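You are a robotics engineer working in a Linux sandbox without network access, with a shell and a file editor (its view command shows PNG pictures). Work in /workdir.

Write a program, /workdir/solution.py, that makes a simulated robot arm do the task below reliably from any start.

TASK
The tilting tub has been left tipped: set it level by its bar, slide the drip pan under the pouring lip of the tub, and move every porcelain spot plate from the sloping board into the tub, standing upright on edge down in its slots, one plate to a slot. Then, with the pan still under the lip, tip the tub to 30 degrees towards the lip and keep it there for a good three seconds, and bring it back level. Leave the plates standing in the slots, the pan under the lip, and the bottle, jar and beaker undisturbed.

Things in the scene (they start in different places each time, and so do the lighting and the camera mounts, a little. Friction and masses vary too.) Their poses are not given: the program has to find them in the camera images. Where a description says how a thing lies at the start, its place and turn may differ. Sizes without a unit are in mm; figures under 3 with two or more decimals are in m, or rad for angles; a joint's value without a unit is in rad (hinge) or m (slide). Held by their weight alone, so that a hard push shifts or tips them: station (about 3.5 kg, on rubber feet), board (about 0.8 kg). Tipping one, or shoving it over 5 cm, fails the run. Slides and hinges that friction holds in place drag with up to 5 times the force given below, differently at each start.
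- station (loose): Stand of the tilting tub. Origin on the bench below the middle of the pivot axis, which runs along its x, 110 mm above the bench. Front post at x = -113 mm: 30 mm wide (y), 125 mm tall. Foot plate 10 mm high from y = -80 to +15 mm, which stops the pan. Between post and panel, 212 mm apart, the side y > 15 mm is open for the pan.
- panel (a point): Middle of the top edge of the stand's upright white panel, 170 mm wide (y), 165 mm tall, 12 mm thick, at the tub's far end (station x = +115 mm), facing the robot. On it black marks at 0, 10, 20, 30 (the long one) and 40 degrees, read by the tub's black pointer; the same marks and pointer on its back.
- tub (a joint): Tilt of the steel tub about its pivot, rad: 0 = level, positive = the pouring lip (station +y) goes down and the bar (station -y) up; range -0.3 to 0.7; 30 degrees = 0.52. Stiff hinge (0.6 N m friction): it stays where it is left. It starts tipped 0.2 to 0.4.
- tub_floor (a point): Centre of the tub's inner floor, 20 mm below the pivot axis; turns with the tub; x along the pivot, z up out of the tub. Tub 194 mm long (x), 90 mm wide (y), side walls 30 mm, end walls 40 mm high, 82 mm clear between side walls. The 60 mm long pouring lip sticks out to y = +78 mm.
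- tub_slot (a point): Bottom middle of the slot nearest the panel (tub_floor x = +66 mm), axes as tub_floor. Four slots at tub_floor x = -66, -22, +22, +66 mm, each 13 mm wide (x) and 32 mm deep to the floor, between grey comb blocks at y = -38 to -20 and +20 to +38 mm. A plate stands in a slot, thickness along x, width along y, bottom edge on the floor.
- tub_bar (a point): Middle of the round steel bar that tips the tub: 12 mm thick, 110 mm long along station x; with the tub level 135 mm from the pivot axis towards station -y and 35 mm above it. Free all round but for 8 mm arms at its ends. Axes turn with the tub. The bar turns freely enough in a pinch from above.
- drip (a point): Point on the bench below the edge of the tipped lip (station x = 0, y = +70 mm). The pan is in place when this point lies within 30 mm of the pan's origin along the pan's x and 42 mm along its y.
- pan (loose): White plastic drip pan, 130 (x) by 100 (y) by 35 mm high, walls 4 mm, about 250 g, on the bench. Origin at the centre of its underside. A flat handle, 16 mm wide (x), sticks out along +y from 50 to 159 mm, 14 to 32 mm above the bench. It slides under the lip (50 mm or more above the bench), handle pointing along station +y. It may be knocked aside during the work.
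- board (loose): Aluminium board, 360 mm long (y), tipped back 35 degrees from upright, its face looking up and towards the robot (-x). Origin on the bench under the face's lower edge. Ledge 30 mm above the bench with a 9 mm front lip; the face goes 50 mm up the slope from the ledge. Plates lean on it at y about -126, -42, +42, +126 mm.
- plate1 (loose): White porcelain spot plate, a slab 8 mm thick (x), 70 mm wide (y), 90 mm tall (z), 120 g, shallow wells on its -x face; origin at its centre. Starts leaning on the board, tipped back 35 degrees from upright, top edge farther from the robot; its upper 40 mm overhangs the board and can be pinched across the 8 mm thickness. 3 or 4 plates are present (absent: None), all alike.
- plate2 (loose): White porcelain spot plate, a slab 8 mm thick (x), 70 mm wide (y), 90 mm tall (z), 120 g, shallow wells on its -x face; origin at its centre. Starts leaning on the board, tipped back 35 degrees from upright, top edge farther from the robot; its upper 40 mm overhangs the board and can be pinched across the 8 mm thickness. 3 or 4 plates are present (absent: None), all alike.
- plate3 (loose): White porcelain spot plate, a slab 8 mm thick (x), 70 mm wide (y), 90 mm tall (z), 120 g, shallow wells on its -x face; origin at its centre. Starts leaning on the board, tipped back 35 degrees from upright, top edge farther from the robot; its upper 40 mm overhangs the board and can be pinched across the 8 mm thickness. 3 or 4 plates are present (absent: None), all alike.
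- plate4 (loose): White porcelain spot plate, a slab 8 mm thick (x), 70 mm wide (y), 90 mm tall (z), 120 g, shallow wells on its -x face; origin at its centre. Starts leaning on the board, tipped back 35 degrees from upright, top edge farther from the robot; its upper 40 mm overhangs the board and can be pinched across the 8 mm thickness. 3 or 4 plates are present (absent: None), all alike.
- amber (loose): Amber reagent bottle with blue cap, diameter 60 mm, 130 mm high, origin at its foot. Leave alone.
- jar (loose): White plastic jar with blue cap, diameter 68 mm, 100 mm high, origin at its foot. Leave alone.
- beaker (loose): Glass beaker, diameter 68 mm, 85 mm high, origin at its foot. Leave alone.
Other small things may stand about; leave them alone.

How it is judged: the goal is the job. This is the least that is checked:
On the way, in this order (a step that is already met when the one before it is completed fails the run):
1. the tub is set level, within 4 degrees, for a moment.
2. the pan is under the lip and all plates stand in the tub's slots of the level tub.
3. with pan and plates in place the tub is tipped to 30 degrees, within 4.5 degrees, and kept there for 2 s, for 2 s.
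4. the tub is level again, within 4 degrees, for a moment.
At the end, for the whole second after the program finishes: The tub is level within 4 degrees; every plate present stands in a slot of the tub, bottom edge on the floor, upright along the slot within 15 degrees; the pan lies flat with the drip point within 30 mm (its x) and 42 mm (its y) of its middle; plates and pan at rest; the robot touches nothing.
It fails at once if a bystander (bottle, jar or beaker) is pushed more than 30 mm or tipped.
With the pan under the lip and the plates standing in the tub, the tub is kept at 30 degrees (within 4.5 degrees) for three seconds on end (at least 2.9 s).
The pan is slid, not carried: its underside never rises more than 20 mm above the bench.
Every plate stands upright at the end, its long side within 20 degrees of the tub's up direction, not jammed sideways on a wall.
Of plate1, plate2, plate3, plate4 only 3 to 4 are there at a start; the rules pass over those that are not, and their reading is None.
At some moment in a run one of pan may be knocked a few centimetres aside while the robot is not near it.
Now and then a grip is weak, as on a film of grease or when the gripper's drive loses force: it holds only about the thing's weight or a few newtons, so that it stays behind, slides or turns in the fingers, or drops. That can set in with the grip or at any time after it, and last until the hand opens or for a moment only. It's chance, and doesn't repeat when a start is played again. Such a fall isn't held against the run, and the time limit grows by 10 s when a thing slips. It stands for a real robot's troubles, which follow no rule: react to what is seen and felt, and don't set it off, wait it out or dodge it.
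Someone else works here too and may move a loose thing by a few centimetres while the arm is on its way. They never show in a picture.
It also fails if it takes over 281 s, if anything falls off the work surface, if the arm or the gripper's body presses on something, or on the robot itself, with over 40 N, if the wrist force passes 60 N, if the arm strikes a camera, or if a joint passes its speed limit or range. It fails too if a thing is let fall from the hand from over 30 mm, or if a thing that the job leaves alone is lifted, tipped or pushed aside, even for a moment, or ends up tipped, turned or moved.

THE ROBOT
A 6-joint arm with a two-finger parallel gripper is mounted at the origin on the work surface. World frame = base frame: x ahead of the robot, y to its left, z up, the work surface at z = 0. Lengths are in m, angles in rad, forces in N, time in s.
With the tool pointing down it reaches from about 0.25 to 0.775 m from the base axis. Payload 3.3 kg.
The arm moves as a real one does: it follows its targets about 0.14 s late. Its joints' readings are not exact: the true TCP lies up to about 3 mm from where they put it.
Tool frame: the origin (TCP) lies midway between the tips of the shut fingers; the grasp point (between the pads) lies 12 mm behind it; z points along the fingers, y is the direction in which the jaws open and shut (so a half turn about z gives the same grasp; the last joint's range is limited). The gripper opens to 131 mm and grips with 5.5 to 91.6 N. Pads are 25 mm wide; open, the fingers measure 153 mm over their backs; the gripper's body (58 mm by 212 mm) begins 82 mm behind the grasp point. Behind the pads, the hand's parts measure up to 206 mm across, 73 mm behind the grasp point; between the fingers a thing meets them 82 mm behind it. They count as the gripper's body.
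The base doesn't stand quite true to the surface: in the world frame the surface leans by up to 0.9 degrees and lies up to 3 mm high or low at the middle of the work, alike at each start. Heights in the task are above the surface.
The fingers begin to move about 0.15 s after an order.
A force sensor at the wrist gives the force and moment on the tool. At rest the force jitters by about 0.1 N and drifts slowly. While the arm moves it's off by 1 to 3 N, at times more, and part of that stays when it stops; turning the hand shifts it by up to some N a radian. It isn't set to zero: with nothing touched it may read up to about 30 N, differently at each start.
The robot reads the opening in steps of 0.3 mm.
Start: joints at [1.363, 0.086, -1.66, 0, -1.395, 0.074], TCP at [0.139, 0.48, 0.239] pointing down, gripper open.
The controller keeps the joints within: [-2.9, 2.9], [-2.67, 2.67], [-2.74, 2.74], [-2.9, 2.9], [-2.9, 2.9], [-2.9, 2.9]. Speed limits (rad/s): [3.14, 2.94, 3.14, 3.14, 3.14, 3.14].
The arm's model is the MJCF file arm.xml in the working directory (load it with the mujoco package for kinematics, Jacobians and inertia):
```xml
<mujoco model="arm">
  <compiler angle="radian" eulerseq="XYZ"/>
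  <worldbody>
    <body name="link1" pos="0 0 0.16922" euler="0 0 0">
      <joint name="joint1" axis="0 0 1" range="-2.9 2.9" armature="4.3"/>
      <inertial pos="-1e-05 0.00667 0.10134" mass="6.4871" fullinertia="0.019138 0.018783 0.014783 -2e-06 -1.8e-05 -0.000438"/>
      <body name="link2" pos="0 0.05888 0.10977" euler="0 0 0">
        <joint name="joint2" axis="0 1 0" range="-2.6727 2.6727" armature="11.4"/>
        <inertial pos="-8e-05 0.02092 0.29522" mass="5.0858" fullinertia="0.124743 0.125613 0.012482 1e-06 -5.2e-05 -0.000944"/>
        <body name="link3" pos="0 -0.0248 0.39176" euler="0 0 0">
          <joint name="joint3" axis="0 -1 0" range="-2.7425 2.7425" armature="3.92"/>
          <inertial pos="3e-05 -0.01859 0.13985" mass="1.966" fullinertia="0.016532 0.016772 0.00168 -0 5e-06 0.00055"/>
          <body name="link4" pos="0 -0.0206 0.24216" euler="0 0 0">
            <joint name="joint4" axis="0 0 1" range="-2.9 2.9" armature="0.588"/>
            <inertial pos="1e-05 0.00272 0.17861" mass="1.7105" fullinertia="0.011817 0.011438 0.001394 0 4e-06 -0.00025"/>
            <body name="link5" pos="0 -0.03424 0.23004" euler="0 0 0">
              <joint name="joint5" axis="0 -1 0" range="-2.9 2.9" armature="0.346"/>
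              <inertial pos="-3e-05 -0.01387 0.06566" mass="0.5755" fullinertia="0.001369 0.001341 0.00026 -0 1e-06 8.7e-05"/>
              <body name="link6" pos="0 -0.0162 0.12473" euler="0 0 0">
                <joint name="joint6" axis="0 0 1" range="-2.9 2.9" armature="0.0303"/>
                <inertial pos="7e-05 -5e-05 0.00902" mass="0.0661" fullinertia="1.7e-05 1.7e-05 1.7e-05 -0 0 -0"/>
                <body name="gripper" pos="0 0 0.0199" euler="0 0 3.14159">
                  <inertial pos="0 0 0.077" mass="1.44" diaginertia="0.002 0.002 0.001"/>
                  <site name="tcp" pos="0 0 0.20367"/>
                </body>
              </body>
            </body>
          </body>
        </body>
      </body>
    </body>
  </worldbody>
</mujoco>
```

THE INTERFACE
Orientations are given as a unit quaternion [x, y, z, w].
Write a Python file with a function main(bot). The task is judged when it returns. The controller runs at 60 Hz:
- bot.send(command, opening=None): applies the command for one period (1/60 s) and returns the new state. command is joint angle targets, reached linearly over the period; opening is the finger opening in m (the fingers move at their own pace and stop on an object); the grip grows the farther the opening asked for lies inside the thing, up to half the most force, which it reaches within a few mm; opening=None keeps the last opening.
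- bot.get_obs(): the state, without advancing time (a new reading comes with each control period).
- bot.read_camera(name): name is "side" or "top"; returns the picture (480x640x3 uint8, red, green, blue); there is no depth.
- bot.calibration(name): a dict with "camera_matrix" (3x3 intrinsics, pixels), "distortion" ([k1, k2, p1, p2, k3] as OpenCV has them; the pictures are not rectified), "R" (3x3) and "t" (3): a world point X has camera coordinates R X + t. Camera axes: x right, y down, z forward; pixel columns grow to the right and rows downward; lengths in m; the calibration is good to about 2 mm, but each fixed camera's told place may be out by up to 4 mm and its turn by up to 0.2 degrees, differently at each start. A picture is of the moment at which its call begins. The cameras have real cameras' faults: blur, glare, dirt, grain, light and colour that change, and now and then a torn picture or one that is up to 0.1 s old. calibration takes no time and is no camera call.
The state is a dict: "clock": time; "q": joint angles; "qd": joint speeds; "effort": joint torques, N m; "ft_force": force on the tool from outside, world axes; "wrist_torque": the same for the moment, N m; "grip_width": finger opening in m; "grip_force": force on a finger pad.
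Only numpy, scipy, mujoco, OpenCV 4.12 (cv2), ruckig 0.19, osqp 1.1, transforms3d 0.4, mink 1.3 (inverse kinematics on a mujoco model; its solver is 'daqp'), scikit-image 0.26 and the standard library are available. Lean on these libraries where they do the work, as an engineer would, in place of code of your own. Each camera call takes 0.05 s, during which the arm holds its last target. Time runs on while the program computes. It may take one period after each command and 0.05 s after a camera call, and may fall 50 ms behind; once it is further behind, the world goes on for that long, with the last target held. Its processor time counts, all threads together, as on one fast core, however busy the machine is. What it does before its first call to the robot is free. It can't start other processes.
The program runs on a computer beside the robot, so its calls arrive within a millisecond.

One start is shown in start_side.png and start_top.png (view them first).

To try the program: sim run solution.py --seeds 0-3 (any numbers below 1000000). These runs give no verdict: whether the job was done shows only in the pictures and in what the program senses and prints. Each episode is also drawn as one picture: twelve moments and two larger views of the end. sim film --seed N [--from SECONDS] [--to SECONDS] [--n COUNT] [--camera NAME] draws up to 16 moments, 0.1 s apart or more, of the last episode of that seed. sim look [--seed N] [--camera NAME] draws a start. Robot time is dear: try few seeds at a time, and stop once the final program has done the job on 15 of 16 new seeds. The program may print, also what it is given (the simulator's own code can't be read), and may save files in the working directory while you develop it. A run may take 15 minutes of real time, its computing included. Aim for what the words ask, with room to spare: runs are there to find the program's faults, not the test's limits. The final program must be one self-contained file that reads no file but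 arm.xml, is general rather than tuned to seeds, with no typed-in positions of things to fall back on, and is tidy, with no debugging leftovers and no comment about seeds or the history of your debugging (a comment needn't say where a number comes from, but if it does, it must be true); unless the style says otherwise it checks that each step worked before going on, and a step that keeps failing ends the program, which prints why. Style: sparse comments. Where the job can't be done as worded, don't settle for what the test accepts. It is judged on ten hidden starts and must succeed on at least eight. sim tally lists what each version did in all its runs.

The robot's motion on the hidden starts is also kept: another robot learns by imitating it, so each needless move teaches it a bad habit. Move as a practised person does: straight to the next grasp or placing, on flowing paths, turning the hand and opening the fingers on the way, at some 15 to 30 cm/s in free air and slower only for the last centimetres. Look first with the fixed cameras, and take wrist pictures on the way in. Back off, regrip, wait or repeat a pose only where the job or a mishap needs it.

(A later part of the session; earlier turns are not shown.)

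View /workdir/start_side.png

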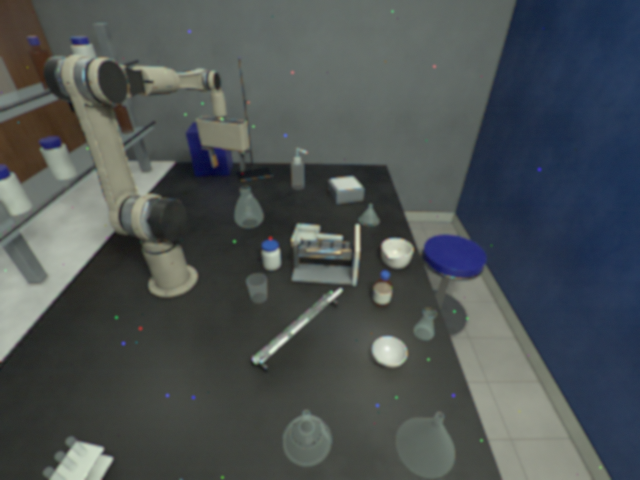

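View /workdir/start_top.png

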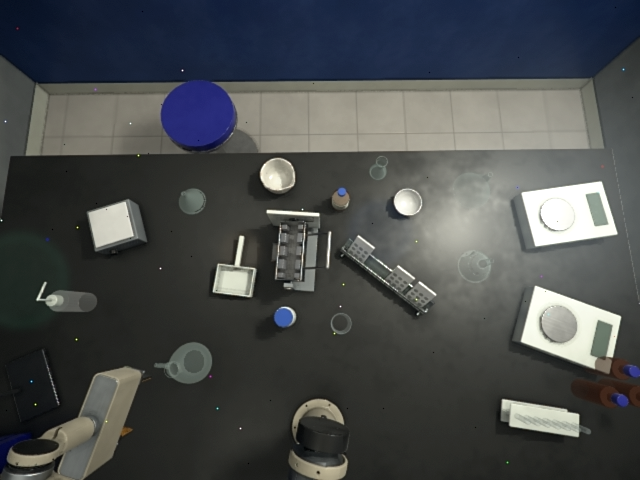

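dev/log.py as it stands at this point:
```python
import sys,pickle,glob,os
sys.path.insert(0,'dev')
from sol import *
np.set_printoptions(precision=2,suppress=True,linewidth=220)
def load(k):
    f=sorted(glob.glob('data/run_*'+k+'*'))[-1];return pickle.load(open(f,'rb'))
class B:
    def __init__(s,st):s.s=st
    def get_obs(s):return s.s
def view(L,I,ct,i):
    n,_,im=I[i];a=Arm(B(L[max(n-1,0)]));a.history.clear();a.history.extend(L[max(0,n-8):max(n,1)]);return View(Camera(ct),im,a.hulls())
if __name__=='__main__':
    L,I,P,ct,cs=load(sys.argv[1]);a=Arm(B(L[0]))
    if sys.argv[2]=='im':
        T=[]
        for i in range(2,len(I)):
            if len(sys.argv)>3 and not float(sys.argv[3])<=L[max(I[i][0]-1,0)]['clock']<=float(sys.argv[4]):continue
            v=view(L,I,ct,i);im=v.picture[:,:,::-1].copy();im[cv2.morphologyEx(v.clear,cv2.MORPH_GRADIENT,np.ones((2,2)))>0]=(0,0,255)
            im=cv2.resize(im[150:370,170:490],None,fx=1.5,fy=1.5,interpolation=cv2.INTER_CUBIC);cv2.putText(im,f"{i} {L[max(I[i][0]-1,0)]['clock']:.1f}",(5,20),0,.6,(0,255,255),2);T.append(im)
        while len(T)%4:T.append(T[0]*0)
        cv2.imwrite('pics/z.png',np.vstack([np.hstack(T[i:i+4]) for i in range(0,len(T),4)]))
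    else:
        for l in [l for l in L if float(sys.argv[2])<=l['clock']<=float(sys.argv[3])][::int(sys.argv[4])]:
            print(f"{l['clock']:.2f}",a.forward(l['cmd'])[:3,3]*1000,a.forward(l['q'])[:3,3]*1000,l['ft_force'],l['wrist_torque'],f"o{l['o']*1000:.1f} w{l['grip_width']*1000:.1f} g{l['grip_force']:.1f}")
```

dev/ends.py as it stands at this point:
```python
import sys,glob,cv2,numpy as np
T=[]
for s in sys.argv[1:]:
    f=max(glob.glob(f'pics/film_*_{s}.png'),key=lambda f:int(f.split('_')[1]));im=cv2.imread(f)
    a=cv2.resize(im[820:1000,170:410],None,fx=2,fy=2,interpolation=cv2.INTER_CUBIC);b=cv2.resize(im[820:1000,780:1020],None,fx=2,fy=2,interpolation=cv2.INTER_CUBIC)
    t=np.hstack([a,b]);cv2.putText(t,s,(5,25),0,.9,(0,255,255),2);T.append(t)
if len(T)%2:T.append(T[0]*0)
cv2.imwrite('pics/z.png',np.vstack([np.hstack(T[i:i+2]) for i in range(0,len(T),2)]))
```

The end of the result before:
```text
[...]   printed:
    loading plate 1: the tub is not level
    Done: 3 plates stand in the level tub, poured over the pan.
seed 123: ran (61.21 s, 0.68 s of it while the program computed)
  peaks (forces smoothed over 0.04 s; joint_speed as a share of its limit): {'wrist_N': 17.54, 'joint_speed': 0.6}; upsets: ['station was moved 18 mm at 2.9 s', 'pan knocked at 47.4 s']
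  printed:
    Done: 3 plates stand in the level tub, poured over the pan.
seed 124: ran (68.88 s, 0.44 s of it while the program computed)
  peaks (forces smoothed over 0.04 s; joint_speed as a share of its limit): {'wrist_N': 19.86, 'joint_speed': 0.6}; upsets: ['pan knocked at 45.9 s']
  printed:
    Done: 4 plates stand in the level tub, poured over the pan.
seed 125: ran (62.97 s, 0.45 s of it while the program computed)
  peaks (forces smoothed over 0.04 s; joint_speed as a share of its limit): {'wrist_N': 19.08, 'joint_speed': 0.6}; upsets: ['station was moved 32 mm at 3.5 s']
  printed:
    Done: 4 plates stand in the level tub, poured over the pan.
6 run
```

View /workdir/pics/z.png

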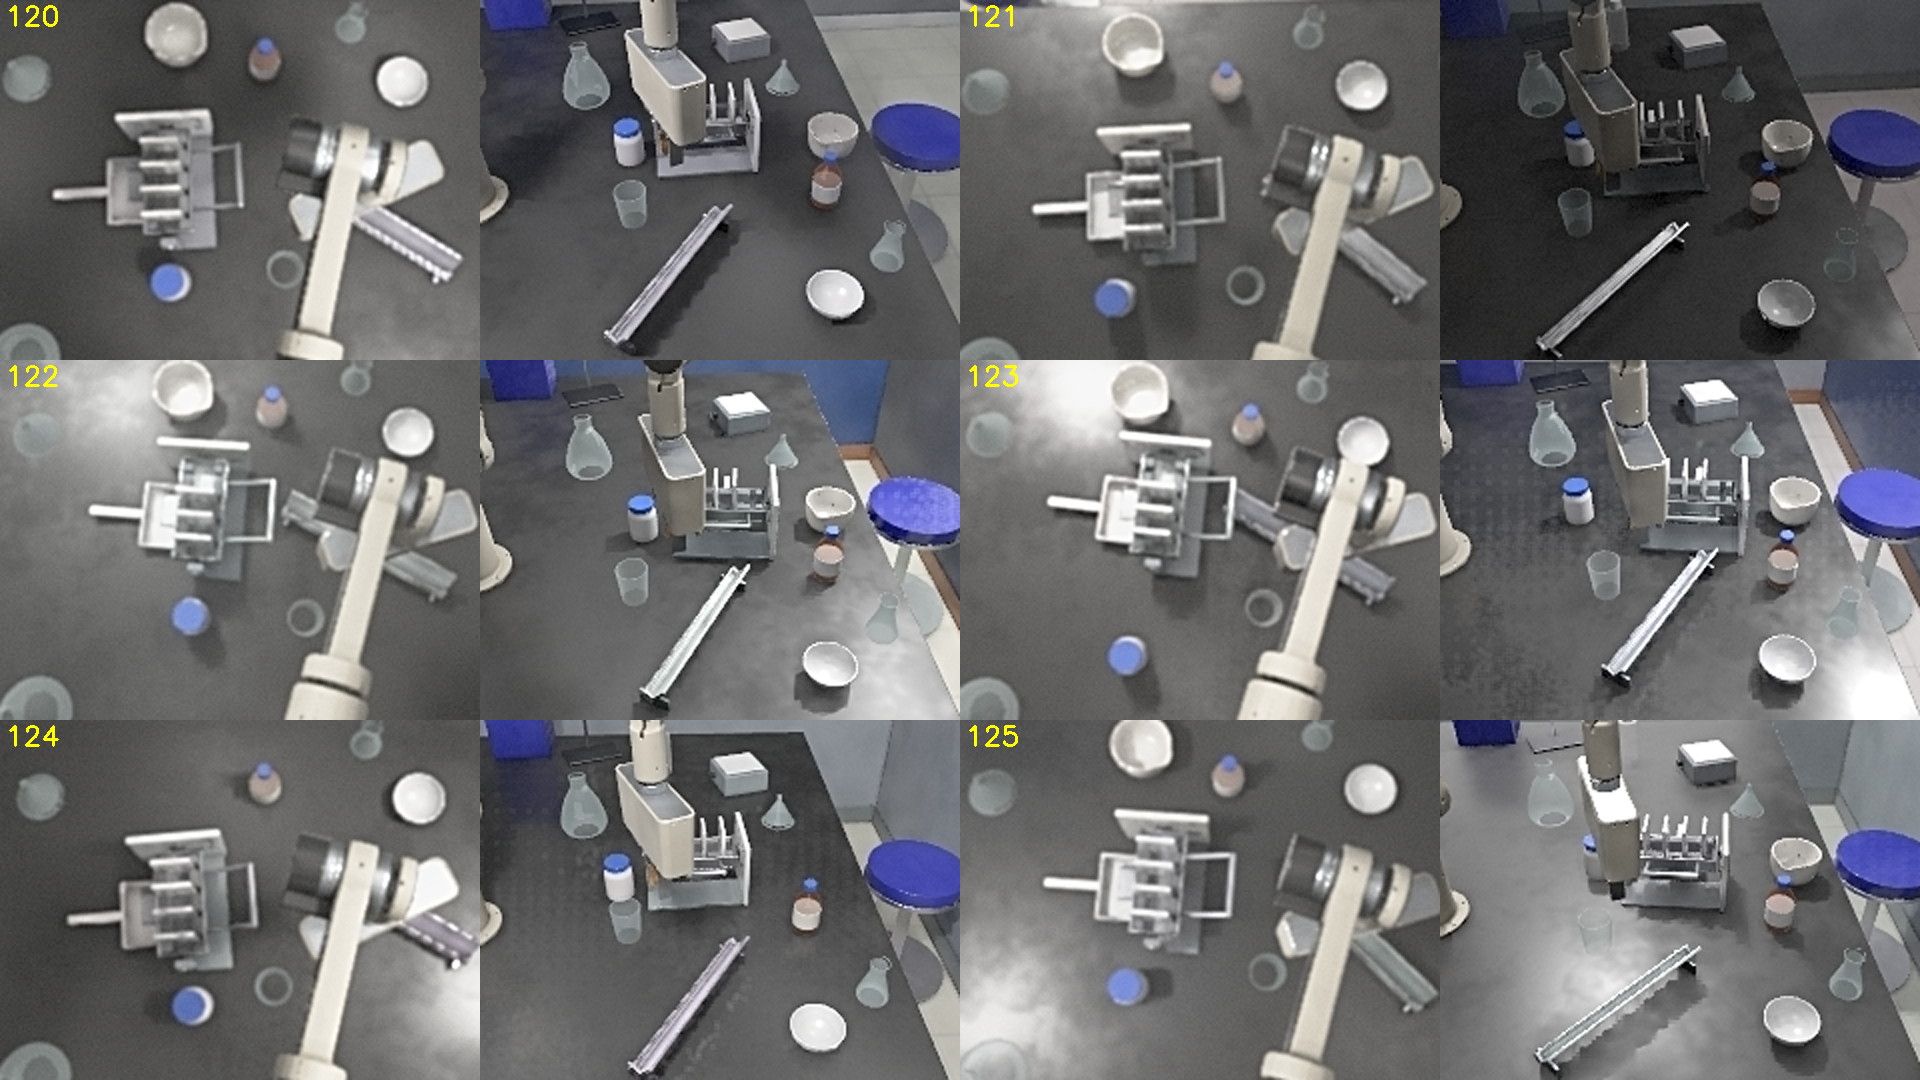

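```bash
cd /workdir && cat > dev/t6.py <<'E'

def stop(s): raise Failure('test over')
Job.load_plate=stop
E
cat dev/try.py dev/t6.py > dev/try6.py; sim film --seed 120 --from 5 --to 14 --n 16 --camera top; cp pics/$(ls -t pics | head -1) pics/z1.png; sim run dev/try6.py --seeds 120 2>&1 | cut -c1-200
```

View /workdir/pics/z1.png

```text
picture: /workdir/pics/part_3_120.png
seed 120: ran (24.03 s, 0.45 s of it while the program computed)
  peaks (forces smoothed over 0.04 s; joint_speed as a share of its limit): {'wrist_N': 11.36, 'joint_speed': 0.59}
  printed:
      0.00 [0.539 0.135 0.044 0.328] [0.496 0.347 4.632] [ 0.46  -0.26  -0.577  0.126  0.04  -0.041 -0.129] [array([ 0.814, -0.054]), array([0.355, 0.137])]
      5.12   press [ 0.5  0.1  0.2 -0.1  0.2  8.   7.9  8.1  8.   8.5  8.6  8.9  9.1  8.4  8.2  8.2] [ 0.164 -1.958 -0.279]
      5.33   slide [-0.033  0.214 -1.695] [0.011 0.018 0.   ]
      8.86   pan miss [ 5.22  -0.657] -0.0047705180585295714 0.4608695652173913 0.7948564
      8.86   camera offset [0.419 5.203]
      9.56 sliding the pan: the hand met something
     14.31   station [ 0.056  0.32   0.135 12.685] 0.75657165
     14.31 the pan has been moved [ 0.505  0.335 -1.325] [-0.026  0.197 -1.37 ]
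     14.31   board [ 0.461 -0.254 -0.576  0.125  0.039 -0.041 -0.129] [] []
     14.31   stock [0.539 0.14  0.044 0.   ] [0, 0, 0, 0] [-0.026  0.197 -1.37 ]
     14.31   slide [-0.026  0.197 -1.37 ] [0.018 0.018 0.   ]
     19.97   pan miss [ 0.934 -0.02 ] -0.009250924139386552 0.6 0.8434959
     19.97   camera offset [-0.227  0.906]
     22.23   pan miss [0.47  0.775] -0.01569318914353899 0.782608695652174 0.81817144
     22.23   camera offset [-0.47  -0.025]
     22.73 Stopped: test over.
    data/run_1799222217.88.pkl
seed 120 drawn, picture: /workdir/pics/film_99_120.png
1 run
```

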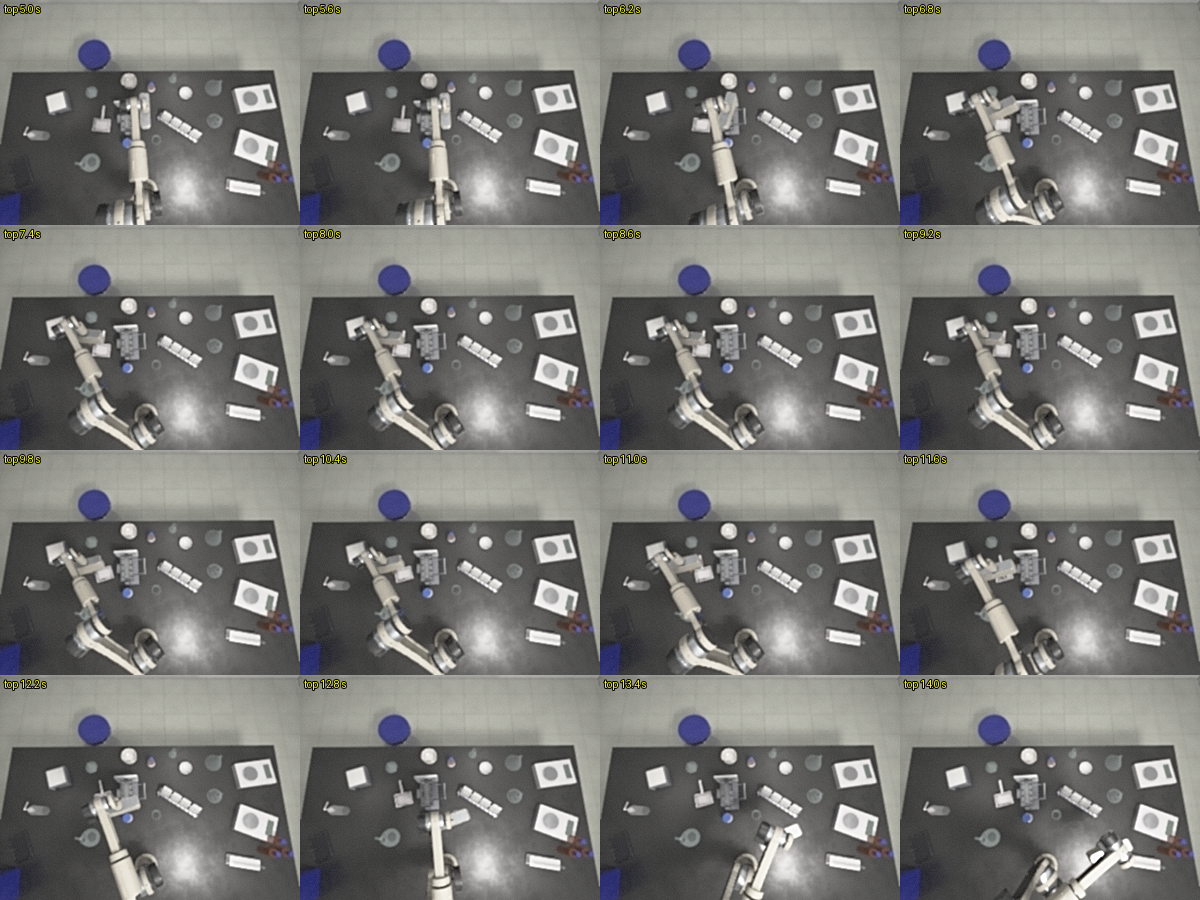

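```bash
cd /workdir && python dev/log.py 2217.88 8.8 9.7 2;  python dev/log.py 2217.88 9.5 9.62 1
```

```text
8.81 [526.29 407.4   18.  ] [526.34 407.66  17.99] [-1.22  1.04 -0.8 ] [ 0.21 -0.31 -0.07] o3.6 w4.1 g0.5
8.84 [526.29 407.4   18.  ] [526.33 407.64  17.99] [-2.04  0.09 -0.27] [ 0.02 -0.16 -0.  ] o3.6 w3.8 g11.8
8.93 [526.35 407.64  18.  ] [526.34 407.65  18.  ] [-1.4   0.38 -0.57] [ 0.07 -0.25 -0.01] o3.6 w3.8 g14.2
8.96 [526.35 407.64  18.03] [526.34 407.65  18.  ] [-1.49  0.36 -0.47] [ 0.07 -0.27 -0.01] o3.6 w3.8 g14.2
8.99 [526.35 407.64  18.16] [526.34 407.64  17.99] [-1.48  0.35 -0.43] [ 0.07 -0.27 -0.01] o3.6 w3.8 g14.2
9.03 [526.35 407.64  18.45] [526.34 407.65  17.99] [-1.38  0.26 -0.48] [ 0.07 -0.26 -0.01] o3.6 w3.8 g14.2
9.06 [526.37 407.62  18.92] [526.34 407.65  17.99] [-1.44  0.34 -0.4 ] [ 0.07 -0.25 -0.01] o3.6 w3.8 g14.2
9.09 [526.36 407.55  19.49] [526.34 407.65  17.99] [-1.39  0.25 -0.48] [ 0.06 -0.26 -0.02] o3.6 w3.8 g14.2
9.12 [526.21 407.39  20.07] [526.34 407.64  17.99] [-1.54  0.23 -0.47] [ 0.06 -0.25 -0.06] o3.6 w3.8 g14.3
9.16 [525.84 407.09  20.52] [526.31 407.66  17.99] [-2.02 -0.16 -0.43] [-0.02 -0.13 -0.07] o3.6 w3.8 g14.3
9.19 [525.15 406.64  20.81] [526.18 407.82  18.  ] [-1.73 -0.41 -1.03] [-0.09 -0.15 -0.07] o3.6 w3.8 g14.3
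9.22 [524.12 406.02  20.92] [525.75 408.03  18.01] [-1.56  0.62 -2.64] [-0.01 -0.28 -0.11] o3.6 w3.8 g14.4
9.26 [522.8  405.25  20.95] [524.87 407.79  18.13] [-2.17  0.18 -2.6 ] [-0.02 -0.25 -0.11] o3.6 w3.8 g14.2
9.29 [521.26 404.34  20.95] [523.95 407.2   18.32] [-2.03  0.37 -3.37] [-0.   -0.25 -0.09] o3.6 w3.8 g14.2
9.32 [519.59 403.3   20.95] [523.12 406.51  18.48] [-1.65  0.21 -3.18] [ 0.02 -0.32 -0.07] o3.6 w3.8 g14.2
9.36 [517.84 402.14  20.95] [522.28 405.83  18.57] [-1.32  0.72 -3.35] [ 0.06 -0.37 -0.06] o3.6 w3.8 g14.2
9.39 [516.04 400.85  20.95] [521.28 405.14  18.61] [-2.35  0.02 -3.71] [ 0.05 -0.32 -0.04] o3.6 w3.8 g14.3
9.43 [514.19 399.44  20.95] [520.33 404.65  18.87] [-1.97 -0.51 -2.88] [ 0.14 -0.29 -0.05] o3.6 w3.8 g14.2
9.46 [512.31 397.9   20.95] [519.45 404.28  19.05] [-1.64  0.35 -2.76] [ 0.2  -0.34 -0.05] o3.6 w3.8 g14.2
9.49 [510.4  396.24  20.95] [518.31 403.69  18.8 ] [-0.49  0.51 -1.85] [ 0.21 -0.31 -0.06] o3.6 w3.8 g14.2
9.53 [508.47 394.45  20.95] [516.66 402.65  18.1 ] [-1.54  1.55 -1.62] [ 0.15 -0.17 -0.11] o3.6 w3.8 g14.4
9.56 [506.53 392.53  20.95] [514.83 401.45  17.91] [-1.21  3.55 21.61] [ 0.4   0.78 -0.28] o3.6 w3.8 g14.2
9.59 [514.83 401.45  17.91] [513.03 400.19  17.97] [-1.09  1.65  1.4 ] [ 0.17 -0.08 -0.07] o3.6 w3.8 g14.3
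9.62 [514.83 401.45  17.91] [511.49 399.22  17.95] [-0.95  1.74  7.25] [ 0.21 -0.16  0.07] o3.6 w3.8 g14.2
9.66 [514.83 401.45  17.91] [511.14 399.13  17.93] [ 0.05 -0.08 12.5 ] [-0.19  0.27  0.18] o3.6 w3.8 g14.3
9.69 [514.83 401.45  17.91] [511.08 399.58  17.96] [-0.93 -1.2   3.14] [-0.23 -0.09  0.11] o3.6 w3.8 g14.3
9.51 [509.44 395.36  20.95] [517.55 403.22  18.47] [-1.61  1.19 -2.  ] [ 0.17 -0.22 -0.09] o3.6 w3.8 g14.3
9.53 [508.47 394.45  20.95] [516.66 402.65  18.1 ] [-1.54  1.55 -1.62] [ 0.15 -0.17 -0.11] o3.6 w3.8 g14.4
9.54 [507.5  393.51  20.95] [515.76 402.06  17.94] [-0.94  3.6  14.81] [ 0.4   0.47 -0.29] o3.6 w3.8 g15.1
9.56 [506.53 392.53  20.95] [514.83 401.45  17.91] [-1.21  3.55 21.61] [ 0.4   0.78 -0.28] o3.6 w3.8 g14.2
9.57 [514.83 401.45  17.91] [513.92 400.84  17.95] [-1.71  2.03  7.97] [ 0.26  0.21 -0.2 ] o3.6 w3.8 g14.2
9.59 [514.83 401.45  17.91] [513.03 400.19  17.97] [-1.09  1.65  1.4 ] [ 0.17 -0.08 -0.07] o3.6 w3.8 g14.3
9.61 [514.83 401.45  17.91] [512.14 399.58  17.95] [-2.12  0.72  3.63] [ 0.22 -0.05  0.09] o3.6 w3.8 g14.1
```

```bash
cd /workdir && sim run solution.py --seeds 126-130 2>&1 | grep -v drawn | cut -c1-240; python dev/ends.py 126 127 128 129 130
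```

View /workdir/pics/z.png

```text
seed 126: ran (61.86 s, 0.42 s of it while the program computed)
  peaks (forces smoothed over 0.04 s; joint_speed as a share of its limit): {'wrist_N': 16.33, 'joint_speed': 0.6}; upsets: ['station was moved 18 mm at 3.9 s', 'pan knocked at 11.2 s']
  printed:
    levelling the tub: the fingers missed the bar
    Done: 3 plates stand in the level tub, poured over the pan.
seed 127: ran (78.21 s, 0.46 s of it while the program computed)
  peaks (forces smoothed over 0.04 s; joint_speed as a share of its limit): {'wrist_N': 18.95, 'joint_speed': 0.6}; upsets: ['pan knocked at 52.4 s']
  printed:
    Done: 4 plates stand in the level tub, poured over the pan.
seed 128: ran (61.63 s, 0.5 s of it while the program computed)
  peaks (forces smoothed over 0.04 s; joint_speed as a share of its limit): {'wrist_N': 16.24, 'joint_speed': 0.6}
  printed:
    Done: 4 plates stand in the level tub, poured over the pan.
seed 129: ran (58.33 s, 0.24 s of it while the program computed)
  peaks (forces smoothed over 0.04 s; joint_speed as a share of its limit): {'wrist_N': 16.98, 'joint_speed': 0.61}; upsets: ['pan knocked at 31.3 s']
  printed:
    Done: 3 plates stand in the level tub, poured over the pan.
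seed 130: ran (53.25 s, 0.35 s of it while the program computed)
  peaks (forces smoothed over 0.04 s; joint_speed as a share of its limit): {'wrist_N': 16.72, 'joint_speed': 0.6}; upsets: ['station was moved 34 mm at 2.7 s', 'pan knocked at 13.8 s']
  printed:
    Done: 3 plates stand in the level tub, poured over the pan.
5 run
```

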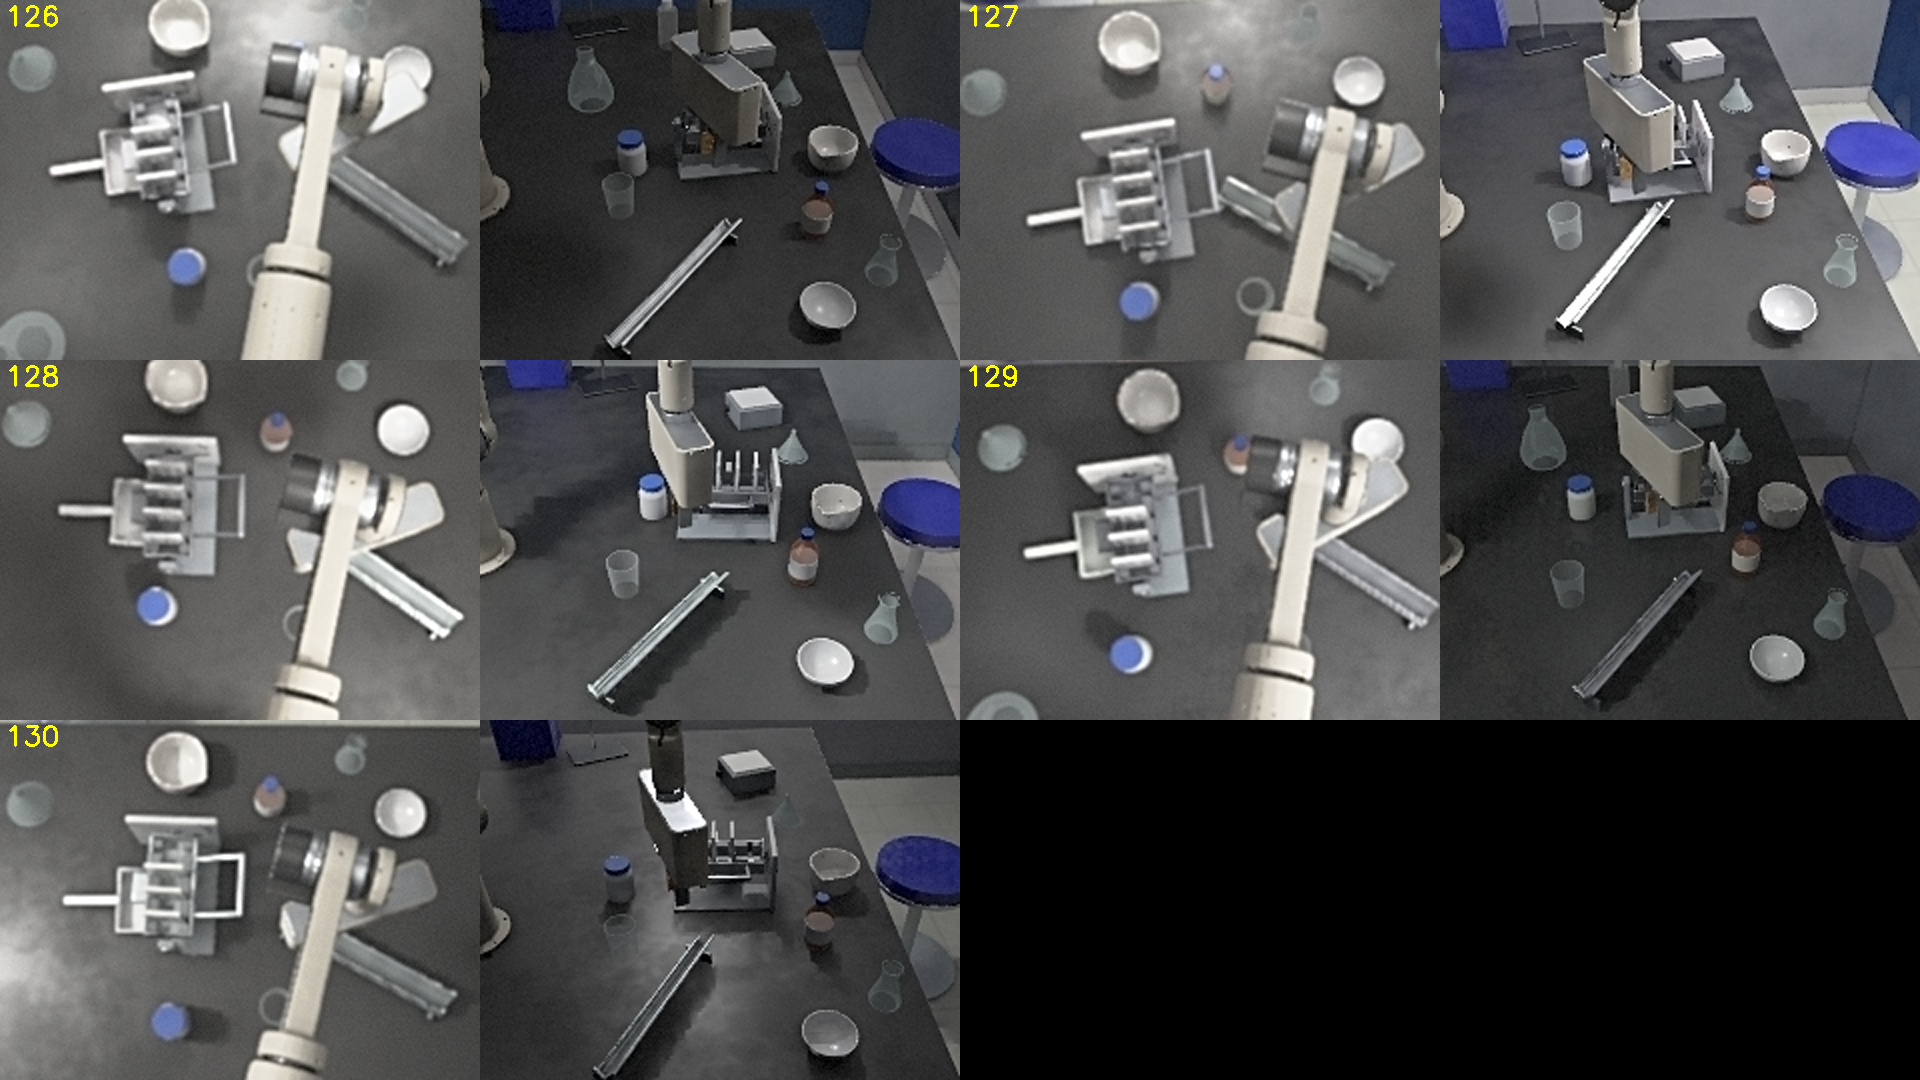

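```bash
cd /workdir && sim run solution.py --seeds 131-135 2>&1 | grep -v drawn | cut -c1-240; python dev/ends.py 131 132 133 134 135; md5sum solution.py; sim tally | tail -12 | cut -c1-260
```

View /workdir/pics/z.png

```text
seed 131: ran (66.4 s, 0.5 s of it while the program computed)
  peaks (forces smoothed over 0.04 s; joint_speed as a share of its limit): {'wrist_N': 15.88, 'joint_speed': 0.6}; upsets: ['pan knocked at 20.5 s']
  printed:
    Done: 4 plates stand in the level tub, poured over the pan.
seed 132: ran (60.72 s, 0.53 s of it while the program computed)
  peaks (forces smoothed over 0.04 s; joint_speed as a share of its limit): {'wrist_N': 18.14, 'joint_speed': 0.6}
  printed:
    Done: 4 plates stand in the level tub, poured over the pan.
seed 133: ran (53.23 s, 0.49 s of it while the program computed)
  peaks (forces smoothed over 0.04 s; joint_speed as a share of its limit): {'wrist_N': 19.15, 'joint_speed': 0.6}; upsets: ['station was moved 21 mm at 2.9 s']
  printed:
    Done: 3 plates stand in the level tub, poured over the pan.
seed 134: ran (69.28 s, 0.56 s of it while the program computed)
  peaks (forces smoothed over 0.04 s; joint_speed as a share of its limit): {'wrist_N': 19.6, 'joint_speed': 0.43}; upsets: ['station was moved 31 mm at 4.5 s', 'pan knocked at 17.0 s']
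  printed:
    Done: 4 plates stand in the level tub, poured over the pan.
seed 135: ran (66.13 s, 0.41 s of it while the program computed)
  peaks (forces smoothed over 0.04 s; joint_speed as a share of its limit): {'wrist_N': 18.88, 'joint_speed': 0.6}; upsets: ['pan knocked at 22.9 s']
  printed:
    Done: 4 plates stand in the level tub, poured over the pan.
5 run
249da63c8e7ebf2e3ea2ca2133a881e9  solution.py
version 13, dev/try.py: 4 runs, on seeds 14-17; peak wrist force 19 N, highest fall 0 mm, largest shift of a thing to be left alone 1 mm
version 14, dev/try3.py: 4 runs, on seeds 18-21; peak wrist force 26 N, highest fall 124 mm, largest shift of a thing to be left alone 8 mm
version 15, dev/try.py: 4 runs, on seeds 24-27; peak wrist force 21 N, highest fall 0 mm, largest shift of a thing to be left alone 1 mm
version 16, dev/try3.py: 3 runs, on seeds 20-22; peak wrist force 19 N, highest fall 100 mm, largest shift of a thing to be left alone 1 mm
version 17, dev/try5.py: 1 runs, on seeds 28; peak wrist force 18 N, highest fall 0 mm, largest shift of a thing to be left alone 0 mm
version 18, solution.py: 10 runs, on seeds 100-109; peak wrist force 21 N, highest fall 0 mm, largest shift of a thing to be left alone 0 mm
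version 19, dev/try6.py: 1 runs, on seeds 103; peak wrist force 12 N, highest fall 0 mm, largest shift of a thing to be left alone 0 mm
version 20, dev/try.py: 2 runs, on seeds 105,107; peak wrist force 19 N, highest fall 0 mm, largest shift of a thing to be left alone 0 mm
version 21, solution.py: 6 runs, on seeds 110-115; peak wrist force 22 N, highest fall 0 mm, largest shift of a thing to be left alone 1 mm
version 22, dev/try.py: 2 runs, on seeds 114-115; peak wrist force 18 N, highest fall 0 mm, largest shift of a thing to be left alone 0 mm
version 23, solution.py as it stands: 16 runs, on seeds 120-135; peak wrist force 20 N, highest fall 0 mm, largest shift of a thing to be left alone 2 mm
version 24, dev/try6.py: 1 runs, on seeds 120; peak wrist force 11 N, highest fall 0 mm, largest shift of a thing to be left alone 0 mm
```

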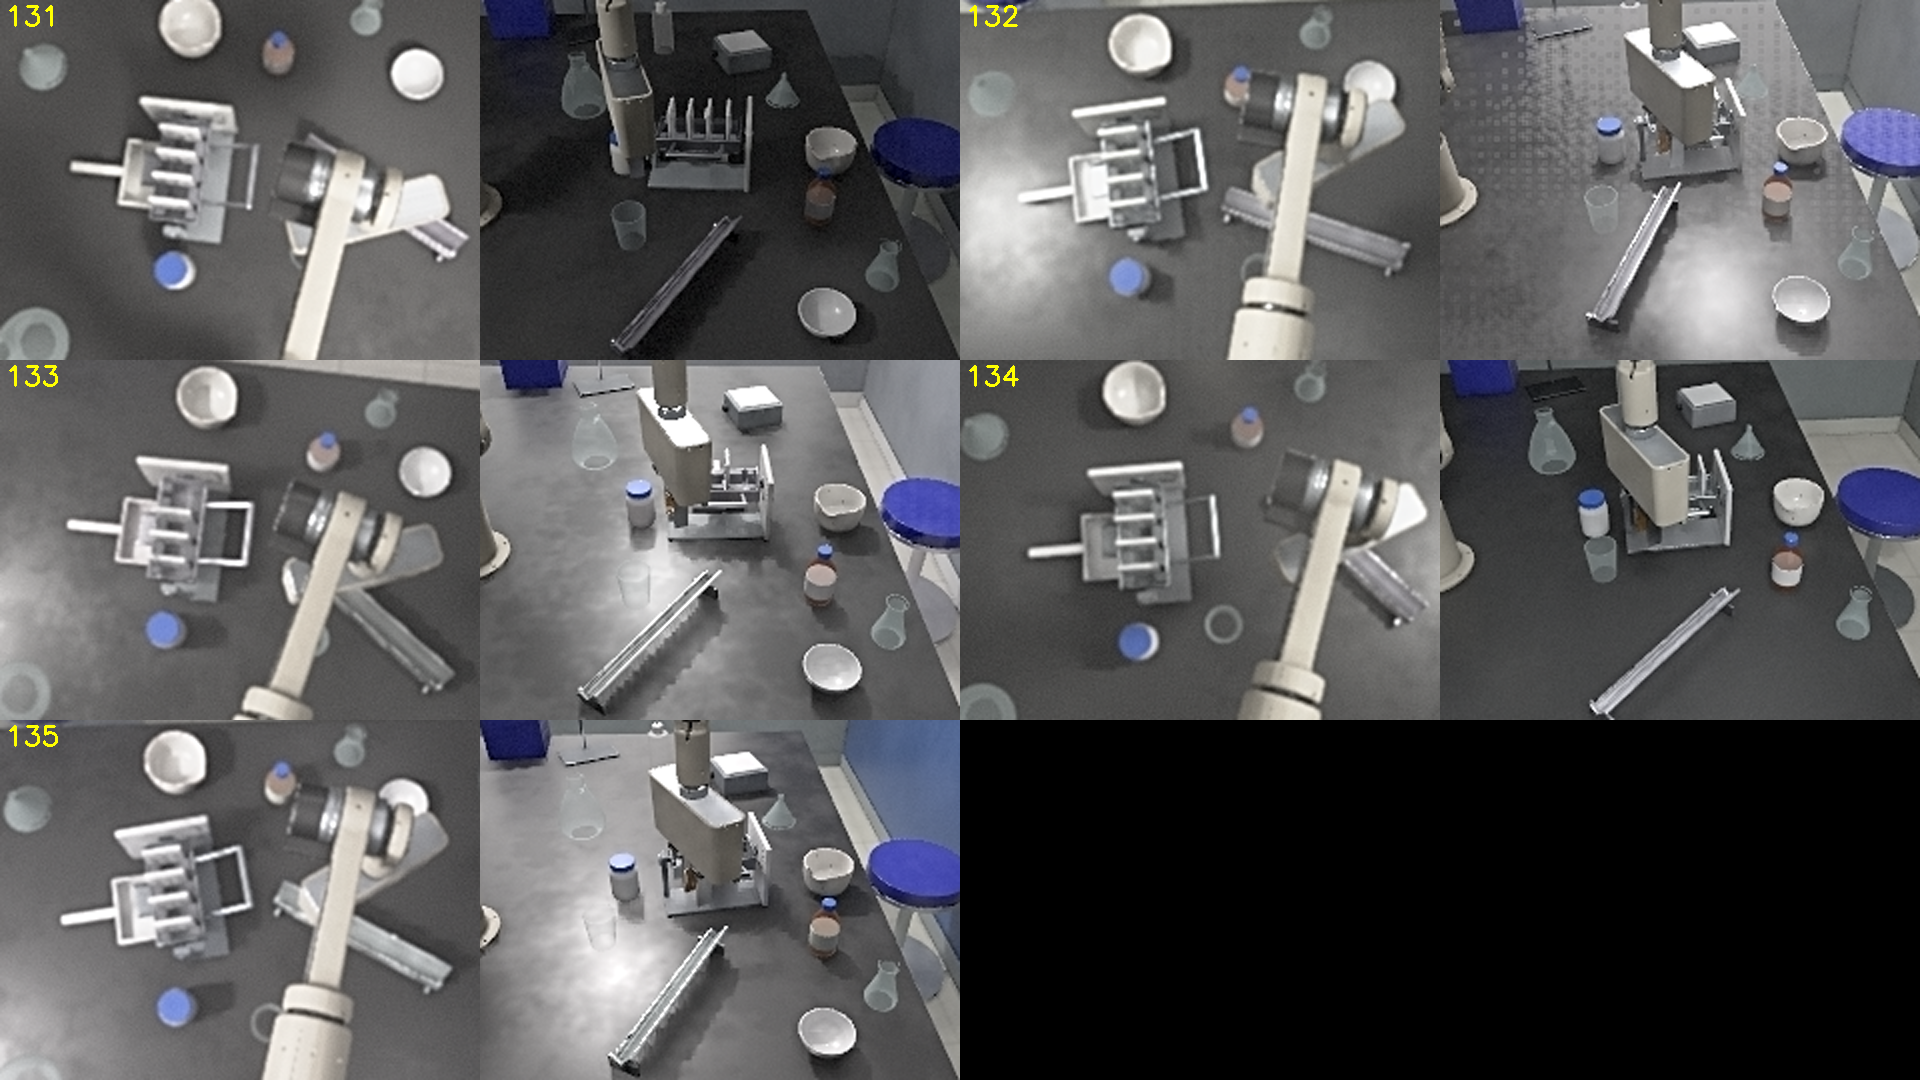

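```bash
cd /workdir && sim tally | head -14 | cut -c1-220; grep -n -i -E 'DEV|seed|debug|pickle|open\(' solution.py; grep -n -E '^import|^from|from_xml' solution.py; awk 'length>120' solution.py | wc -l; wc -l solution.py
```

```text
versions 1-12: 55 runs
version 13, dev/try.py: 4 runs, on seeds 14-17; peak wrist force 19 N, highest fall 0 mm, largest shift of a thing to be left alone 1 mm
version 14, dev/try3.py: 4 runs, on seeds 18-21; peak wrist force 26 N, highest fall 124 mm, largest shift of a thing to be left alone 8 mm
version 15, dev/try.py: 4 runs, on seeds 24-27; peak wrist force 21 N, highest fall 0 mm, largest shift of a thing to be left alone 1 mm
version 16, dev/try3.py: 3 runs, on seeds 20-22; peak wrist force 19 N, highest fall 100 mm, largest shift of a thing to be left alone 1 mm
version 17, dev/try5.py: 1 runs, on seeds 28; peak wrist force 18 N, highest fall 0 mm, largest shift of a thing to be left alone 0 mm
version 18, solution.py: 10 runs, on seeds 100-109; peak wrist force 21 N, highest fall 0 mm, largest shift of a thing to be left alone 0 mm
version 19, dev/try6.py: 1 runs, on seeds 103; peak wrist force 12 N, highest fall 0 mm, largest shift of a thing to be left alone 0 mm
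version 20, dev/try.py: 2 runs, on seeds 105,107; peak wrist force 19 N, highest fall 0 mm, largest shift of a thing to be left alone 0 mm
version 21, solution.py: 6 runs, on seeds 110-115; peak wrist force 22 N, highest fall 0 mm, largest shift of a thing to be left alone 1 mm
version 22, dev/try.py: 2 runs, on seeds 114-115; peak wrist force 18 N, highest fall 0 mm, largest shift of a thing to be left alone 0 mm
version 23, solution.py as it stands: 16 runs, on seeds 120-135; peak wrist force 20 N, highest fall 0 mm, largest shift of a thing to be left alone 2 mm
version 24, dev/try6.py: 1 runs, on seeds 120; peak wrist force 11 N, highest fall 0 mm, largest shift of a thing to be left alone 0 mm
5:import collections
6:import contextlib
7:import copy
8:import itertools
10:import cv2
11:import mujoco
12:import numpy as np
542:        self.model = mujoco.MjModel.from_xml_path('arm.xml')
0
1471 solution.py
```

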